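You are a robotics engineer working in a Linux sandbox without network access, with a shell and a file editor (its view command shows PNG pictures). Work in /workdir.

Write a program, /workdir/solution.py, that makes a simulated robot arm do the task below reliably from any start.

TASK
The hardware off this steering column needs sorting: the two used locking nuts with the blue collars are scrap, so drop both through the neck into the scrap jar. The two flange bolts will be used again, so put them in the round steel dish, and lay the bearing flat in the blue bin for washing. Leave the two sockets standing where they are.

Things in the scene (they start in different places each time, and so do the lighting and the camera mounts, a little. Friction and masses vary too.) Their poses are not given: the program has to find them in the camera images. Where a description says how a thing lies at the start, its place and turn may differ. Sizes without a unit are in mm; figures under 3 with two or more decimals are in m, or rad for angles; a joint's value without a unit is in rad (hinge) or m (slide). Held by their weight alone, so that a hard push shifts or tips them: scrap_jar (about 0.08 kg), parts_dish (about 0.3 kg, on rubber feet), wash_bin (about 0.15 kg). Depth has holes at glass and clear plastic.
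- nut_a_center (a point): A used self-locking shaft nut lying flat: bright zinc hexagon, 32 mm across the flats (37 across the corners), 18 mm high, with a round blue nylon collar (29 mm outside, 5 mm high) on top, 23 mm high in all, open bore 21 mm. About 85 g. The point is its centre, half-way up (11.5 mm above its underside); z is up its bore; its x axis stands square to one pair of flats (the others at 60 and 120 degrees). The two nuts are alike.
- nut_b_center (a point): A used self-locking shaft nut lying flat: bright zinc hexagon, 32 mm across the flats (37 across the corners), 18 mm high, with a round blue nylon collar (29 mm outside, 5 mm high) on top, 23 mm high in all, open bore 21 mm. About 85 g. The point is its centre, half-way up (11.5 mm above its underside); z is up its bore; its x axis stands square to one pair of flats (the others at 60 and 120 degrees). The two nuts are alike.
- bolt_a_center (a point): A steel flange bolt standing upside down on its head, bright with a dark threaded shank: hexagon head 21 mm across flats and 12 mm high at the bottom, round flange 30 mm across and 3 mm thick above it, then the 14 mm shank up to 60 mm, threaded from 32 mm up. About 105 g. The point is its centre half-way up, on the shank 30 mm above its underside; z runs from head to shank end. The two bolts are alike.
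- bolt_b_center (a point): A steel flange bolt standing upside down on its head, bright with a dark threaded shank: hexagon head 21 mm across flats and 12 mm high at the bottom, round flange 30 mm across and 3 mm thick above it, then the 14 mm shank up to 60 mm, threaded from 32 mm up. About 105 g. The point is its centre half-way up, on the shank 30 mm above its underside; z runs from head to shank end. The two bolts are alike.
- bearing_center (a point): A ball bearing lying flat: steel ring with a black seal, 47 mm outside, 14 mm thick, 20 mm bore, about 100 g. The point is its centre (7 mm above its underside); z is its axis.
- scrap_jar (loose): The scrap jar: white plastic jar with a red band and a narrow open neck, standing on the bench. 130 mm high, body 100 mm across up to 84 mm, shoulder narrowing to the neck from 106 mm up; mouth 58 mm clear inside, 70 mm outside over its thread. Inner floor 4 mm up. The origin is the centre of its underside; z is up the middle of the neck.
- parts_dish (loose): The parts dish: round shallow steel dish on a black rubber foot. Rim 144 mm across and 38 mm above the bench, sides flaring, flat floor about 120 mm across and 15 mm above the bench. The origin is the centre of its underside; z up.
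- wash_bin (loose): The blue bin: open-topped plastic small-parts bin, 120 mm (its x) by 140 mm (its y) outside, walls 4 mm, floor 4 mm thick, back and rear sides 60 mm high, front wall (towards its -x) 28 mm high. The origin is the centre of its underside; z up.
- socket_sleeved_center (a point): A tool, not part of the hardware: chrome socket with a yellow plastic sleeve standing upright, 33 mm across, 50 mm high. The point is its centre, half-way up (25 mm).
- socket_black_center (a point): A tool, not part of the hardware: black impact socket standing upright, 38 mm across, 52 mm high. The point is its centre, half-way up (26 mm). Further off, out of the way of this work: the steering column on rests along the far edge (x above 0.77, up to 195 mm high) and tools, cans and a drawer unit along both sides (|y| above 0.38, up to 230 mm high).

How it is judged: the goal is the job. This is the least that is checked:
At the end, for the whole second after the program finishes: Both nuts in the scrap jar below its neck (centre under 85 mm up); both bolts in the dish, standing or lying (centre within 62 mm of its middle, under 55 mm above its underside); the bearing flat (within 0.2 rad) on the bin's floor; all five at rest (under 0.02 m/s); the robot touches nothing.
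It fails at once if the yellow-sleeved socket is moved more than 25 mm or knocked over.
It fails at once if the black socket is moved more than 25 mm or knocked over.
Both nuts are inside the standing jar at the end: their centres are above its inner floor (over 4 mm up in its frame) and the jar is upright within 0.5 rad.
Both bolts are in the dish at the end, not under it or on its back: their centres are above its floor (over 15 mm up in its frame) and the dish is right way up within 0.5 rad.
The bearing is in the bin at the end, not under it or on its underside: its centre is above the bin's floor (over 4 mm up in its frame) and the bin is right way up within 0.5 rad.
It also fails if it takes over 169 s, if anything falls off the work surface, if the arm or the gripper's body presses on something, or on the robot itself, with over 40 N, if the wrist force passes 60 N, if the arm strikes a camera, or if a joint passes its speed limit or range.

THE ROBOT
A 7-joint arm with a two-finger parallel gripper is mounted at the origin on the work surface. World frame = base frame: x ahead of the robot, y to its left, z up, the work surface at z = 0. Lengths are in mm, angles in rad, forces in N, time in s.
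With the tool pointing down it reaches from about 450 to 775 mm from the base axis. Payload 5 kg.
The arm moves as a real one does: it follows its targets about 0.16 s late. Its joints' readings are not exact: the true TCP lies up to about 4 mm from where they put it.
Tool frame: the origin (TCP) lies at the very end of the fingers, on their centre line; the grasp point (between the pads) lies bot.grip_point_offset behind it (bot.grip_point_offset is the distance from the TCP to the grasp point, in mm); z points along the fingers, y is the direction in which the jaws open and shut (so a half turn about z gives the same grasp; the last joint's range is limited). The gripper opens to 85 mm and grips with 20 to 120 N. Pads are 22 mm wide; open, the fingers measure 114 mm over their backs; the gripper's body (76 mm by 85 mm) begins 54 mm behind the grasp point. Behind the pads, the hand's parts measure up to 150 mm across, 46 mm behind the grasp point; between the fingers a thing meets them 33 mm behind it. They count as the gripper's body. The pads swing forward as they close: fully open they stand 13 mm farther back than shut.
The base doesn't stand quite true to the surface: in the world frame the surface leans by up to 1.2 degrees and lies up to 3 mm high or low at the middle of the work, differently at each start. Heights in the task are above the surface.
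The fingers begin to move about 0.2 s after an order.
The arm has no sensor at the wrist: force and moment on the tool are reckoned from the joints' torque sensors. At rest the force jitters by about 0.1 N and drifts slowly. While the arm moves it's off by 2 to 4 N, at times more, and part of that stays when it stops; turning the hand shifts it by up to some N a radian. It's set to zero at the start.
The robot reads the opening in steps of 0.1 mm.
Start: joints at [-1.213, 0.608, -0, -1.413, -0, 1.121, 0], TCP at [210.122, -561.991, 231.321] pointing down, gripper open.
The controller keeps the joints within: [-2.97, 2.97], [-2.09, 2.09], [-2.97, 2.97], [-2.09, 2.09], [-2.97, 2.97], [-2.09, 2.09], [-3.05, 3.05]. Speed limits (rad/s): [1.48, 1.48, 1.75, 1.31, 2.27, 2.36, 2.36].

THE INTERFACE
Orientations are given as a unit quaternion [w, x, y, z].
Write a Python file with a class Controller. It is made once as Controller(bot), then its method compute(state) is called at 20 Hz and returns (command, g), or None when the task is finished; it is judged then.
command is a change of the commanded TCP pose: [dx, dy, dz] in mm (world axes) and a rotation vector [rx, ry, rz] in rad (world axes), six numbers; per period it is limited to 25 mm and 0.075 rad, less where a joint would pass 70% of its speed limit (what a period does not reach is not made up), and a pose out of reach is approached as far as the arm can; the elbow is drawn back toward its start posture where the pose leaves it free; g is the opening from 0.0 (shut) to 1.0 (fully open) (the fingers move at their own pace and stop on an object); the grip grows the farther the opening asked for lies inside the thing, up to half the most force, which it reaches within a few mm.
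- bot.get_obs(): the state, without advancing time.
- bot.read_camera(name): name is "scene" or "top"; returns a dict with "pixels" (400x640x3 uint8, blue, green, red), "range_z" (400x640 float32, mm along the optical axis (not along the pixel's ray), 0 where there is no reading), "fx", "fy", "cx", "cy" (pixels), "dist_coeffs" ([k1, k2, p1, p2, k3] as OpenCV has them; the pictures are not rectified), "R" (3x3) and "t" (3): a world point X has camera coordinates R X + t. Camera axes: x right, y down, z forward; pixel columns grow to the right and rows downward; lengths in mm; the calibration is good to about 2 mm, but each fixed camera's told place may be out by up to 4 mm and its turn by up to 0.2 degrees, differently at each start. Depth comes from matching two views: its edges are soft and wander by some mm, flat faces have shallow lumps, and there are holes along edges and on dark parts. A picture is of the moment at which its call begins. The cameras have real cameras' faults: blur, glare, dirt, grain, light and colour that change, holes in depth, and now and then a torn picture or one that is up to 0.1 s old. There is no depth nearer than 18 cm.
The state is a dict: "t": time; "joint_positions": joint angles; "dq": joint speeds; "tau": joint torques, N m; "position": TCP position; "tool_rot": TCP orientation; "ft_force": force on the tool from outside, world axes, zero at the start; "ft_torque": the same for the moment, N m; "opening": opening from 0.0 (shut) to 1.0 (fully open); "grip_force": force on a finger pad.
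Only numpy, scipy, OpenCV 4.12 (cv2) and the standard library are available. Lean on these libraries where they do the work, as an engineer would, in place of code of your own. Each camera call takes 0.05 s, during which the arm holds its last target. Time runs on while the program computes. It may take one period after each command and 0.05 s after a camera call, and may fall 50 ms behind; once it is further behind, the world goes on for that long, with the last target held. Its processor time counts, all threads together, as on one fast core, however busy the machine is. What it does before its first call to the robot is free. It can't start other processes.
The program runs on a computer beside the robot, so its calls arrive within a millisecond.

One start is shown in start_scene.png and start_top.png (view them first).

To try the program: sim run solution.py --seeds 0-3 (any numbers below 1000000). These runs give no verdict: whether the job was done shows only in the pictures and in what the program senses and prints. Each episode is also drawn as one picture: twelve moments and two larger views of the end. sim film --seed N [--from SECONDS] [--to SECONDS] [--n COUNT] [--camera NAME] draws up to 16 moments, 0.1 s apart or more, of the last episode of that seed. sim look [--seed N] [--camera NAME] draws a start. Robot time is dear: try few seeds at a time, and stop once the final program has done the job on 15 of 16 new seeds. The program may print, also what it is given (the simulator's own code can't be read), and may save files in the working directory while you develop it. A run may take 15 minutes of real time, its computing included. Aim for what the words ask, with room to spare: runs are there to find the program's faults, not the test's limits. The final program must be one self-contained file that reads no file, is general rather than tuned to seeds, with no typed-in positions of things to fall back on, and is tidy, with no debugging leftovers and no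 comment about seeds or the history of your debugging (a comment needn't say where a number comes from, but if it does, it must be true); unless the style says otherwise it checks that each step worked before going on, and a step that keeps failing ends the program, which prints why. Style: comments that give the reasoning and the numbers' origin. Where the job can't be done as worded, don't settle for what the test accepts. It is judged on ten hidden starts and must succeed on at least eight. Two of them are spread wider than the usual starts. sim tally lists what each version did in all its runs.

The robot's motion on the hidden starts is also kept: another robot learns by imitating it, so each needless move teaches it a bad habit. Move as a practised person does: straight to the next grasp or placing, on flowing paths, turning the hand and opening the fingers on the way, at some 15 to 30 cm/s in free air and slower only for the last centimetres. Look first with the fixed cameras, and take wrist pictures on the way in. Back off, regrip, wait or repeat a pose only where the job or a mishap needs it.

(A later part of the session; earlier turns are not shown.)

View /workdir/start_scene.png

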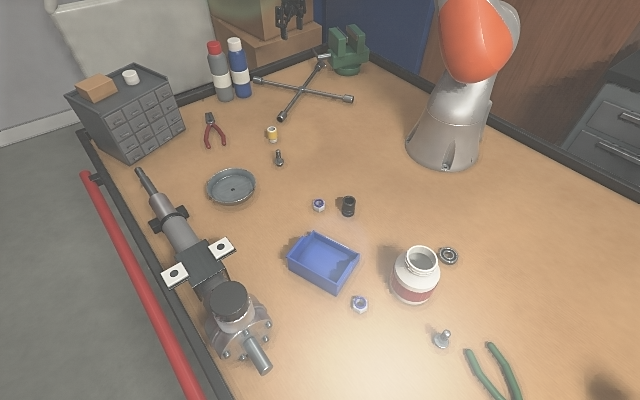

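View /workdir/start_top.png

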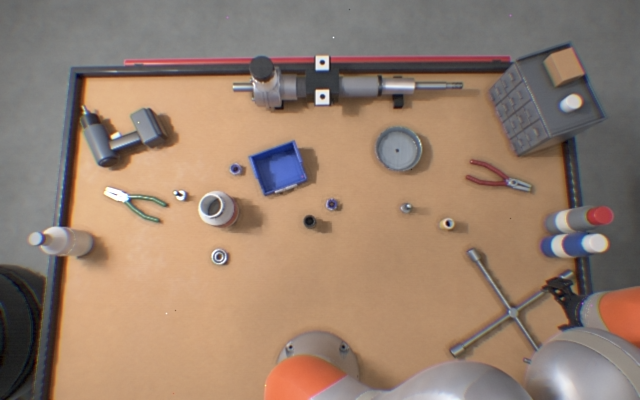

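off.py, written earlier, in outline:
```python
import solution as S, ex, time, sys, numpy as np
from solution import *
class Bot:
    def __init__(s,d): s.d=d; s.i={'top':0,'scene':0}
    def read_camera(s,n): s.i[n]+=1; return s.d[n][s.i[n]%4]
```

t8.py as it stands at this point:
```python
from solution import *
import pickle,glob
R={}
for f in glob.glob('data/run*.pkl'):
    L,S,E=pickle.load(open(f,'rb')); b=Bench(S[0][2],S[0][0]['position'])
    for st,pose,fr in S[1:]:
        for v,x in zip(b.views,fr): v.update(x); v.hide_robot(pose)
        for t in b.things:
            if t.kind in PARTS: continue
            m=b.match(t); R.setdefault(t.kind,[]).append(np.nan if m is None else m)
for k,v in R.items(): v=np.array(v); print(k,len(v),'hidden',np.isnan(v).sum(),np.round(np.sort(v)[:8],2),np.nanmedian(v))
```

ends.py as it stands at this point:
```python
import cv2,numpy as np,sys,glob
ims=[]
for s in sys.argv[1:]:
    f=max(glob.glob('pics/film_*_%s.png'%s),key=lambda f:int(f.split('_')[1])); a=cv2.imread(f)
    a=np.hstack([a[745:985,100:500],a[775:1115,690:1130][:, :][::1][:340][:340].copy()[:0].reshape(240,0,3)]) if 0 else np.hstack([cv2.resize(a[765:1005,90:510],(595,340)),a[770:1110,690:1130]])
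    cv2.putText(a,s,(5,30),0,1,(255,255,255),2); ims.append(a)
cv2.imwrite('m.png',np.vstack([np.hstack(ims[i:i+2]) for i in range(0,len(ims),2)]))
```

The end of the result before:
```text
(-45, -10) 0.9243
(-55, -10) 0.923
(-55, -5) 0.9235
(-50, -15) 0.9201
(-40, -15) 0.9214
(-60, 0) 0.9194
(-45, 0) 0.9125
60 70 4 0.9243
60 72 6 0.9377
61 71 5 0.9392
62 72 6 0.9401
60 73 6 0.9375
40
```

```bash
cd /workdir; export OMP_NUM_THREADS=1 OPENBLAS_NUM_THREADS=1; cat > t10.py <<'E'
from off import *
R={}; FP={}; om=Bench.match; crops={k:[] for k in COUNTS}; ext=[]
for sd in [*range(12),5004,5015,*range(200,240)]:
    d=ex.load(sd); c=Controller(Bot(d)); c.state=d['st']; c.first_look(); b=c.bench
    if len(b.things)!=10 or c.bot.i['top']>3: print('TROUBLE',sd,len(b.things),c.bot.i)
    for t in b.things:
        R.setdefault(t.kind,[]).append((round(float(b.match(t)),2),sd))
        if t.kind in COUNTS:
            w=b.views[0].window(t); y,x=(w[0].start+w[0].stop)//2,(w[1].start+w[1].stop)//2
            crops[t.kind].append(cv2.resize(np.mean([f['pixels'] for f in d['top']],0)[y-13:y+13,x-13:x+13].astype(np.uint8),(66,66),interpolation=cv2.INTER_CUBIC)); ext.append(t.xy)
    keep=list(b.things)
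    for v in b.views: v.clutter[:]=False
    for k in COUNTS:
        t=b.find(k)
        if t: print('false',sd,k,t.xy,b.match(t)); b.things.remove(t)
    rooms=[]
    while b.loose_parts():
        p,g=c.choose_part(); rooms.append((round(clearance(g[None],c.obstacles([p]))[0]),g[4])); plan_path(c.pose,g,c.obstacles()); b.things.remove(p); sp=PARTS[p.kind]
        load = Load(p.kind, turn(g).inv().apply([*p.xy, 0] - g[:3]), p.radius + 1); co=b.one(sp.container)
        pl=plan_placing(load,co,c.obstacles([co] if p.kind=='nut' else []),g); Q=plan_path(np.r_[g[:5],sp.widths[1]],np.r_[pl[:5],sp.widths[1]],c.obstacles(),load); c.pose=pl
        rooms.append((round(clearance(Q,c.obstacles(),load).min()),0))
    if min(rooms)[0]<7 or any(t for _,t in rooms): print(sd,[(int(a),float(t)) for a,t in rooms])
for k,v in R.items(): print(k,sorted(v)[:5])
ext=np.array(ext); r=np.hypot(*ext.T); print(r.min(),r.max(),abs(ext[:,1]).max(),ext[:,0].min())
A=sum(crops.values(),[]); cv2.imwrite('m.png',np.vstack([np.hstack(A[i:i+27]) for i in range(0,len(A)-26,27)]))
E
python3 t10.py; python3 t8.py
```

View /workdir/m.png

```text
4 [(30, 0.0), (20, 0.0), (19, 0.0), (10, 0.0), (27, 0.0), (10, 0.0), (30, 0.0), (20, 0.0), (18, 0.0), (-1, 0.0)]
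false 7 socket [ 335.04932534 -459.69865195] 0.63324535
207 [(20, 0.0), (10, 0.0), (9, -0.1), (9, 0.0), (30, 0.0), (20, 0.0), (30, 0.0), (20, 0.0), (30, 0.0), (14, 0.0)]
jar [(0.99, 0), (0.99, 1), (0.99, 2), (0.99, 3), (0.99, 4)]
dish [(0.92, 200), (0.92, 230), (0.92, 235), (0.93, 8), (0.93, 11)]
bin [(0.76, 0), (0.87, 213), (0.88, 6), (0.88, 201), (0.88, 224)]
socket [(0.85, 11), (0.85, 5015), (0.86, 9), (0.86, 214), (0.86, 228)]
bolt [(0.92, 11), (0.92, 226), (0.93, 220), (0.93, 234), (0.94, 200)]
nut [(0.89, 229), (0.92, 8), (0.92, 207), (0.92, 220), (0.92, 231)]
bearing [(0.89, 230), (0.9, 201), (0.92, 8), (0.92, 204), (0.92, 214)]
399.458759846963 719.5224777734771 458.48775079710106 300.96836728731057
jar 79 hidden 0 [0.76 0.78 0.85 0.85 0.89 0.89 0.9  0.91] 0.9871421
dish 79 hidden 0 [0.42 0.48 0.51 0.51 0.52 0.54 0.55 0.55] 0.7744252
bin 79 hidden 0 [0.75 0.75 0.75 0.77 0.77 0.83 0.85 0.85] 0.9010519
socket 158 hidden 13 [0.81 0.82 0.84 0.84 0.84 0.85 0.85 0.85] 0.9462052583694458
```

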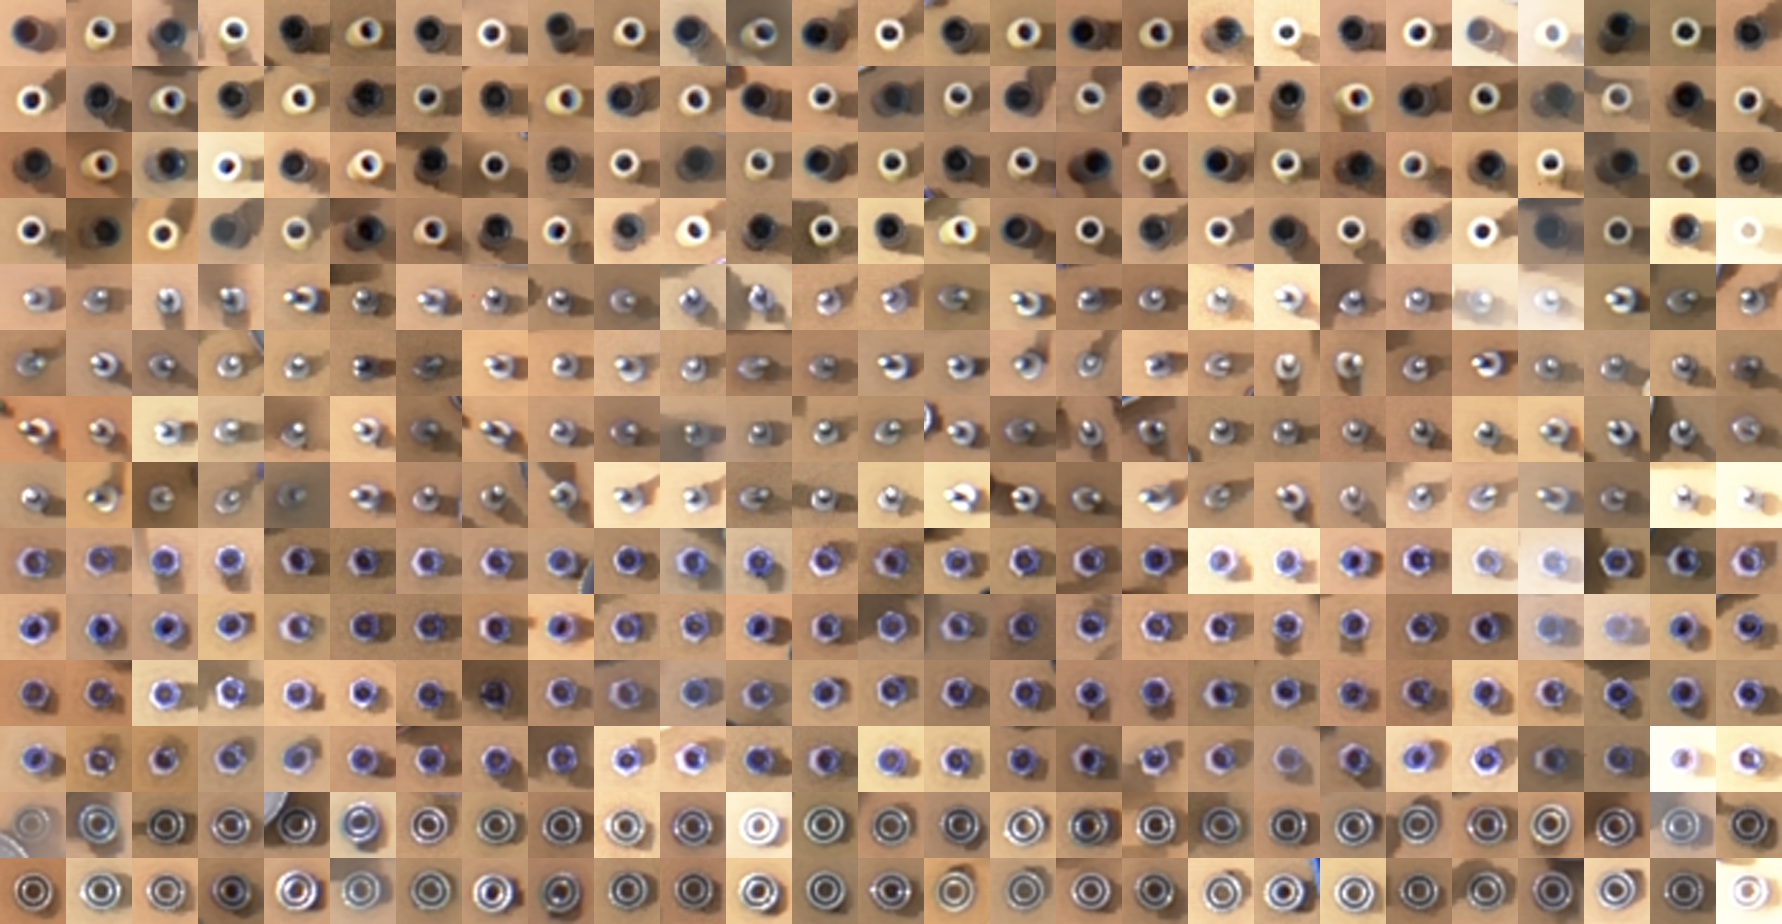

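```bash
cd /workdir; md5sum solution.py; awk 'length>120' solution.py; sim run solution.py --seeds 5015 | grep -v -e printed: -e drawn; sim run solution.py --seeds 7000-7006 | grep -v -e printed: -e drawn; python3 ends.py 5015 $(seq 7000 7006)
```

View /workdir/m.png

```text
dca8755784fec84d0017691e9ab28bdf  solution.py
seed 5015: ran (25.99 s, 0.54 s of it while the program computed)
  peaks (forces smoothed over 0.04 s; joint_speed as a share of its limit): {'wrist_N': 20.71, 'joint_speed': 0.56}
    done: both nuts are in the jar, both bolts in the dish and the bearing in the bin
1 run
seed 7000: ran (28.52 s, 0.47 s of it while the program computed)
  peaks (forces smoothed over 0.04 s; joint_speed as a share of its limit): {'wrist_N': 19.56, 'joint_speed': 0.57}
    done: both nuts are in the jar, both bolts in the dish and the bearing in the bin
seed 7001: ran (27.66 s, 0.51 s of it while the program computed)
  peaks (forces smoothed over 0.04 s; joint_speed as a share of its limit): {'wrist_N': 11.94, 'joint_speed': 0.58}
    done: both nuts are in the jar, both bolts in the dish and the bearing in the bin
seed 7002: ran (27.28 s, 0.53 s of it while the program computed)
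  peaks (forces smoothed over 0.04 s; joint_speed as a share of its limit): {'wrist_N': 16.61, 'joint_speed': 0.57}
    done: both nuts are in the jar, both bolts in the dish and the bearing in the bin
seed 7003: ran (25.08 s, 0.53 s of it while the program computed)
  peaks (forces smoothed over 0.04 s; joint_speed as a share of its limit): {'wrist_N': 18.31, 'joint_speed': 0.58}
    done: both nuts are in the jar, both bolts in the dish and the bearing in the bin
seed 7004: ran (27.12 s, 0.57 s of it while the program computed)
  peaks (forces smoothed over 0.04 s; joint_speed as a share of its limit): {'wrist_N': 27.96, 'joint_speed': 0.57}
    done: both nuts are in the jar, both bolts in the dish and the bearing in the bin
seed 7005: ran (28.72 s, 0.53 s of it while the program computed)
  peaks (forces smoothed over 0.04 s; joint_speed as a share of its limit): {'wrist_N': 17.11, 'joint_speed': 0.57}
    done: both nuts are in the jar, both bolts in the dish and the bearing in the bin
seed 7006: ran (27.94 s, 0.54 s of it while the program computed)
  peaks (forces smoothed over 0.04 s; joint_speed as a share of its limit): {'wrist_N': 16.76, 'joint_speed': 0.57}
    done: both nuts are in the jar, both bolts in the dish and the bearing in the bin
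7 run
```

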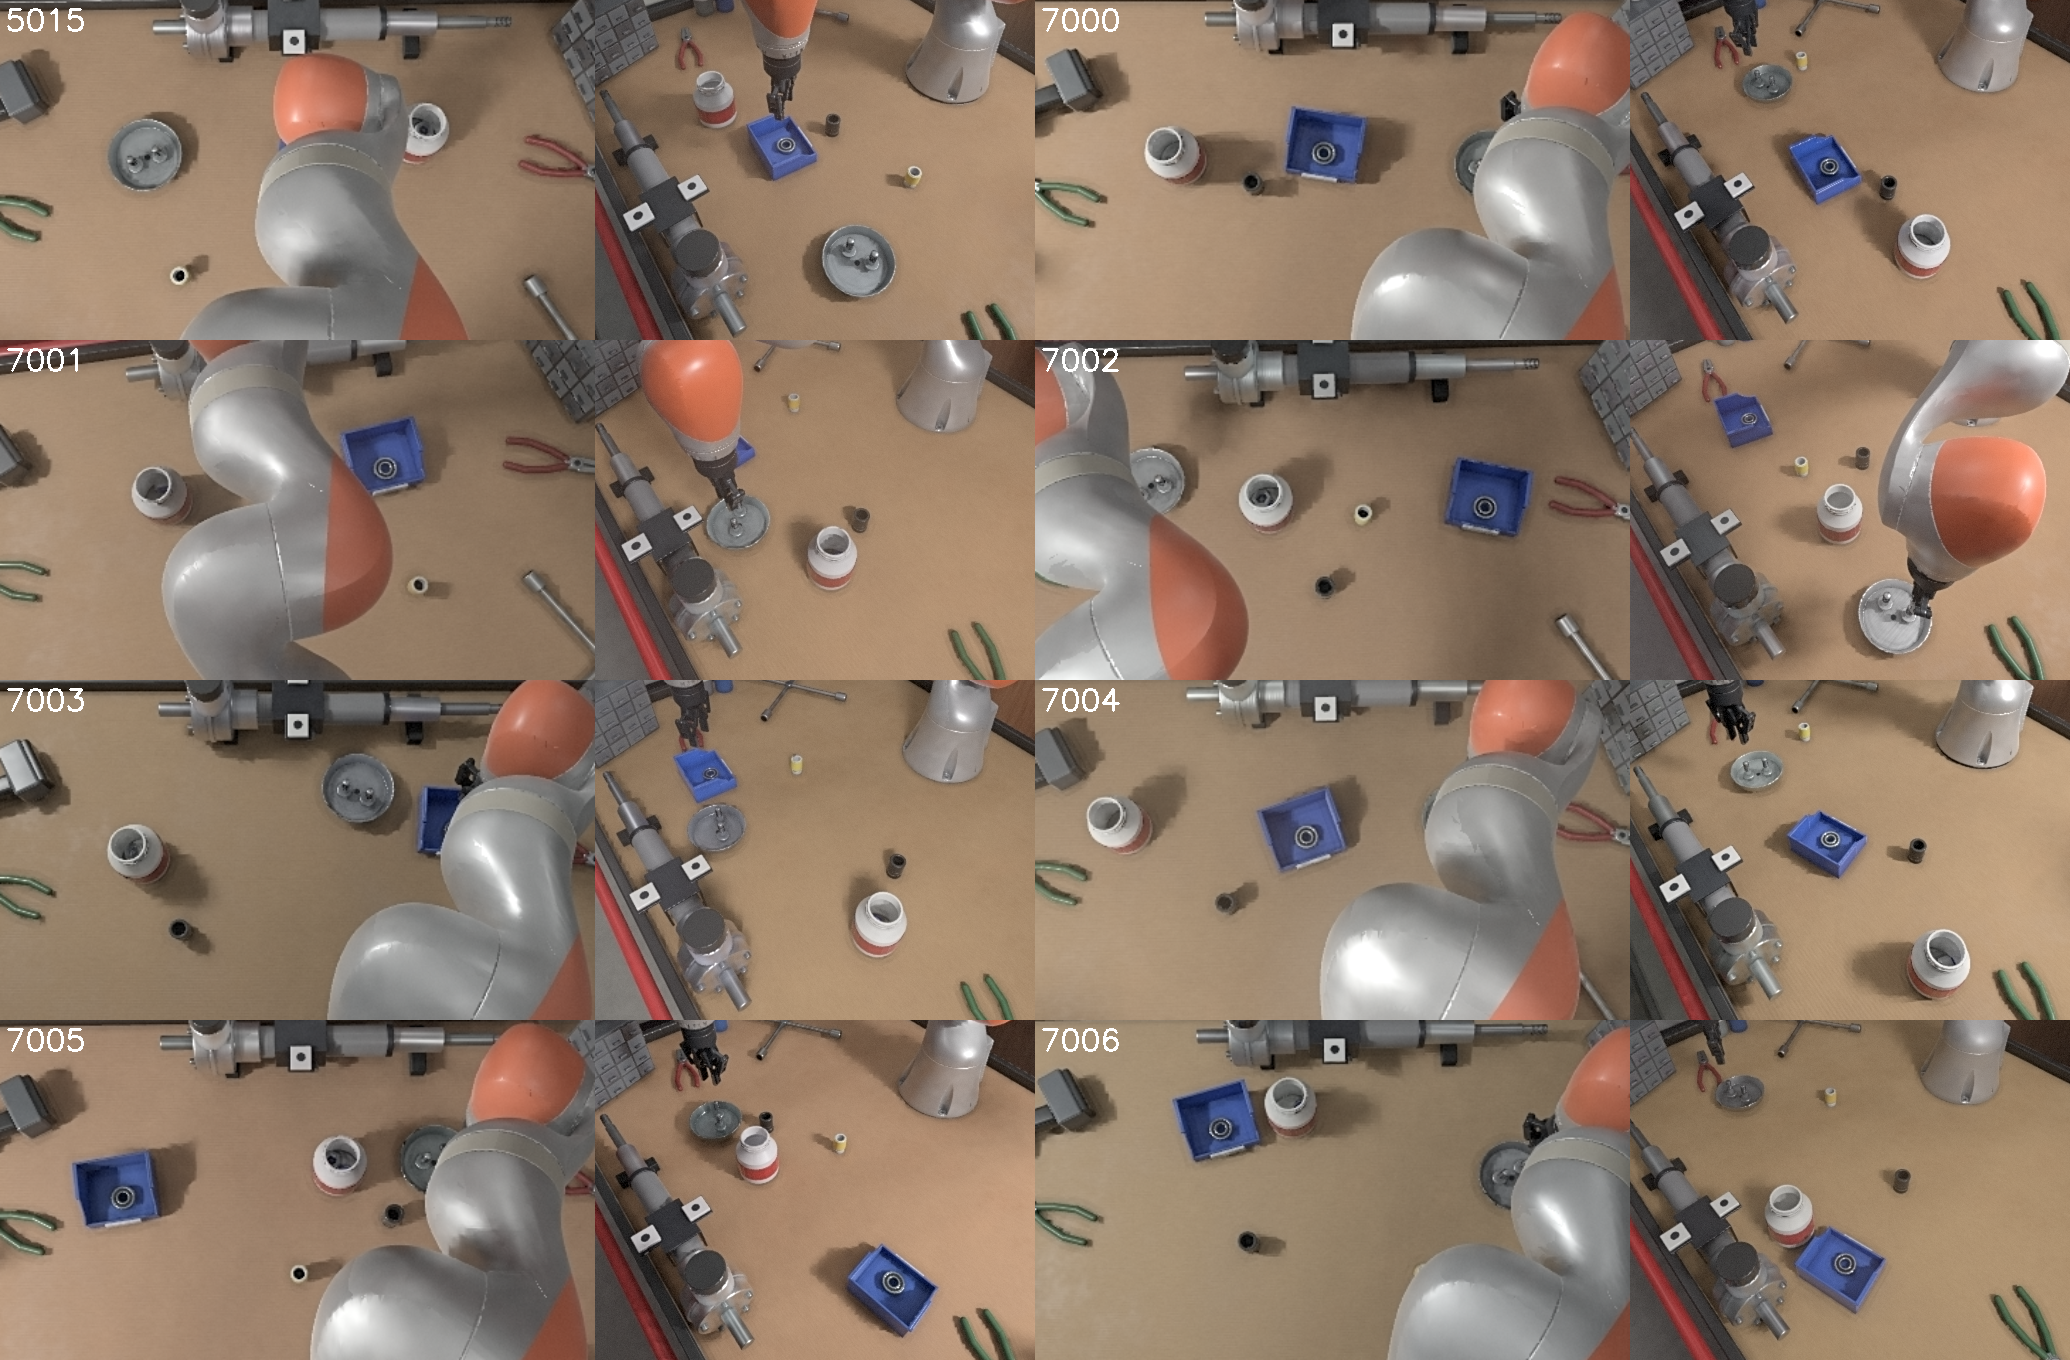

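```bash
cd /workdir; sim run solution.py --seeds 7007-7015 | grep -v -e printed: -e drawn; python3 ends.py $(seq 7007 7015) 7015; sim tally | tail -20; md5sum solution.py
```

View /workdir/m.png

```text
seed 7007: ran (28.76 s, 0.66 s of it while the program computed)
  peaks (forces smoothed over 0.04 s; joint_speed as a share of its limit): {'wrist_N': 27.85, 'joint_speed': 0.58}
    done: both nuts are in the jar, both bolts in the dish and the bearing in the bin
seed 7008: ran (26.93 s, 0.63 s of it while the program computed)
  peaks (forces smoothed over 0.04 s; joint_speed as a share of its limit): {'wrist_N': 21.14, 'joint_speed': 0.57}
    done: both nuts are in the jar, both bolts in the dish and the bearing in the bin
seed 7009: ran (26.19 s, 0.64 s of it while the program computed)
  peaks (forces smoothed over 0.04 s; joint_speed as a share of its limit): {'wrist_N': 28.69, 'joint_speed': 0.59}
    done: both nuts are in the jar, both bolts in the dish and the bearing in the bin
seed 7010: ran (28.14 s, 0.59 s of it while the program computed)
  peaks (forces smoothed over 0.04 s; joint_speed as a share of its limit): {'wrist_N': 21.36, 'joint_speed': 0.57}
    done: both nuts are in the jar, both bolts in the dish and the bearing in the bin
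seed 7011: ran (28.27 s, 0.57 s of it while the program computed)
  peaks (forces smoothed over 0.04 s; joint_speed as a share of its limit): {'wrist_N': 23.94, 'joint_speed': 0.57}
    done: both nuts are in the jar, both bolts in the dish and the bearing in the bin
seed 7012: ran (28.04 s, 0.54 s of it while the program computed)
  peaks (forces smoothed over 0.04 s; joint_speed as a share of its limit): {'wrist_N': 23.2, 'joint_speed': 0.59}
    done: both nuts are in the jar, both bolts in the dish and the bearing in the bin
seed 7013: ran (24.93 s, 0.53 s of it while the program computed)
  peaks (forces smoothed over 0.04 s; joint_speed as a share of its limit): {'wrist_N': 13.79, 'joint_speed': 0.5}
    done: both nuts are in the jar, both bolts in the dish and the bearing in the bin
seed 7014: ran (26.54 s, 0.59 s of it while the program computed)
  peaks (forces smoothed over 0.04 s; joint_speed as a share of its limit): {'wrist_N': 21.53, 'joint_speed': 0.48}
    done: both nuts are in the jar, both bolts in the dish and the bearing in the bin
seed 7015: ran (25.65 s, 0.5 s of it while the program computed)
  peaks (forces smoothed over 0.04 s; joint_speed as a share of its limit): {'wrist_N': 25.9, 'joint_speed': 0.56}
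    done: both nuts are in the jar, both bolts in the dish and the bearing in the bin
9 run
version 1, cap.py: 2 runs, on seeds 0-1; peak wrist force 0 N, highest fall 0 mm
version 2, cap.py: 52 runs, on seeds 2-11,200-239,5004,5015; peak wrist force 0 N, highest fall 0 mm
version 3, probe.py: 3 runs, on seeds 0,2,9; peak wrist force 62 N, highest fall 0 mm
version 4, probe.py: 3 runs, on seeds 0,2,9; peak wrist force 2 N, highest fall 0 mm
version 5, dbg.py: 2 runs, on seeds 0-1; peak wrist force 26 N, highest fall 107 mm
version 6, dbg.py: 3 runs, on seeds 0-2; peak wrist force 22 N, highest fall 103 mm
version 7, dbg.py: 4 runs, on seeds 3-6; peak wrist force 22 N, highest fall 107 mm
version 8, dbg.py: 2 runs, on seeds 7-8; peak wrist force 24 N, highest fall 103 mm
version 9, dbg.py: 2 runs, on seeds 9-10; peak wrist force 23 N, highest fall 94 mm
version 10, dbg.py: 4 runs, on seeds 100-103; peak wrist force 25 N, highest fall 92 mm
version 11, solution.py: 16 runs, on seeds 5000-5015; peak wrist force 29 N, highest fall 106 mm
version 12, solution.py as it stands: 17 runs, on seeds 5015,7000-7015; peak wrist force 29 N, highest fall 106 mm
dca8755784fec84d0017691e9ab28bdf  solution.py
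```

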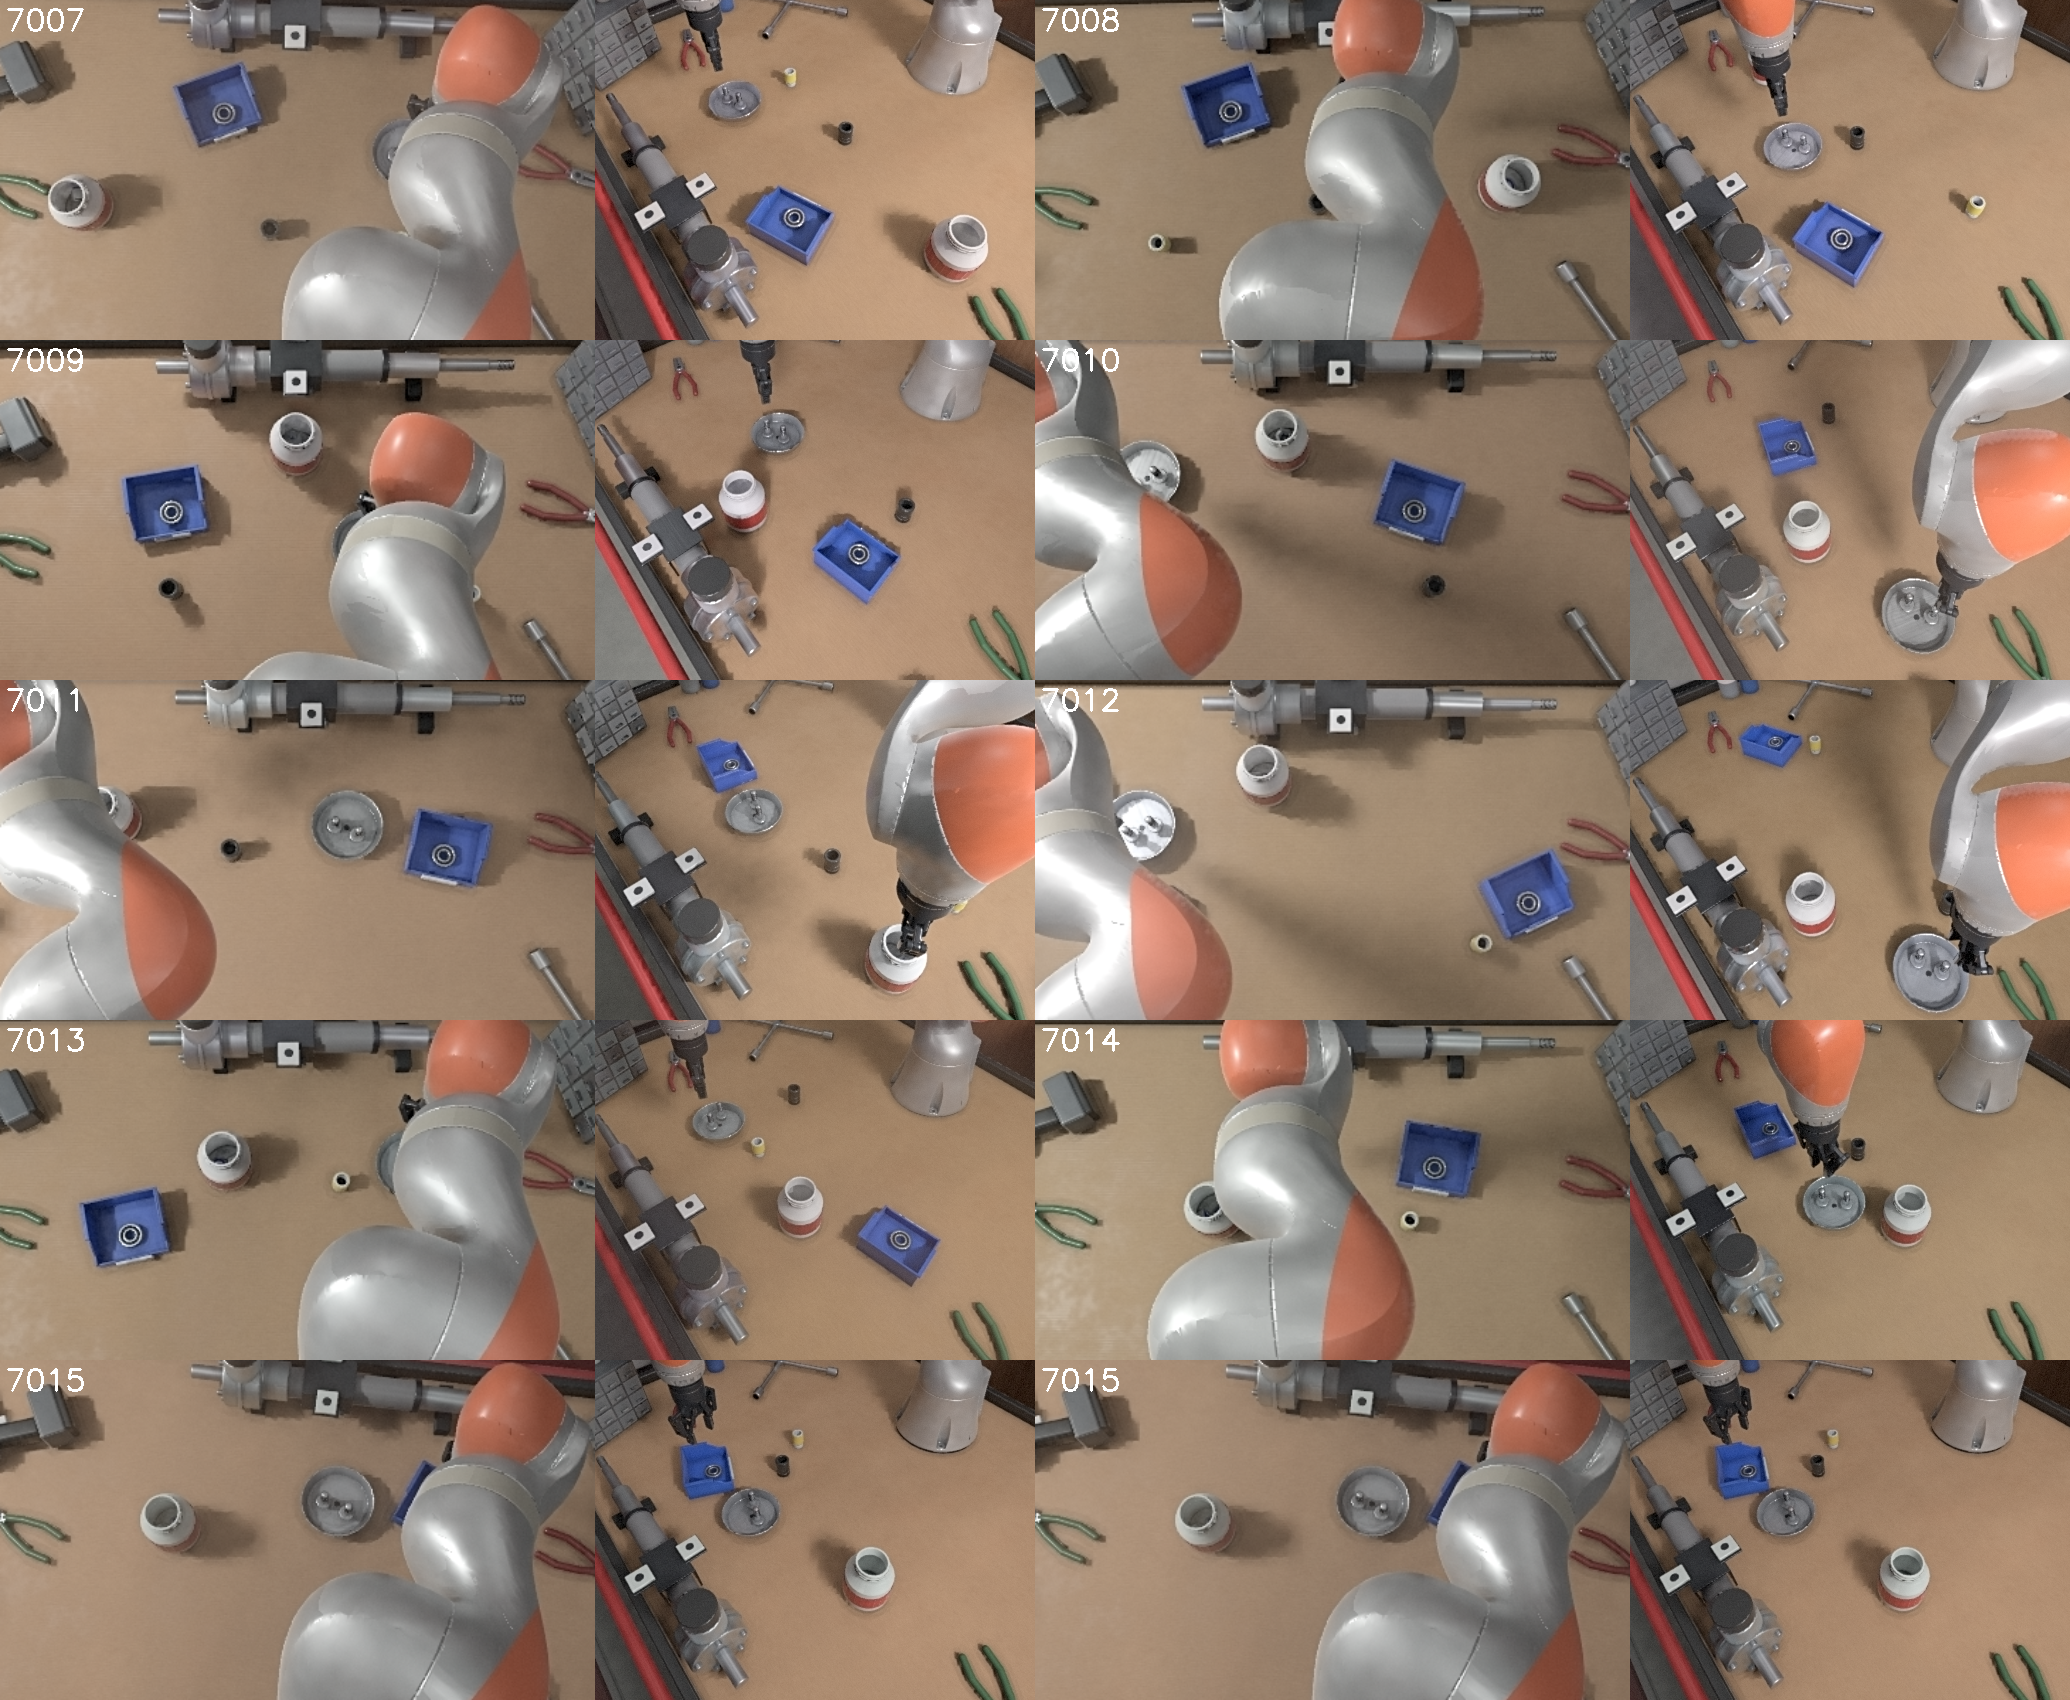

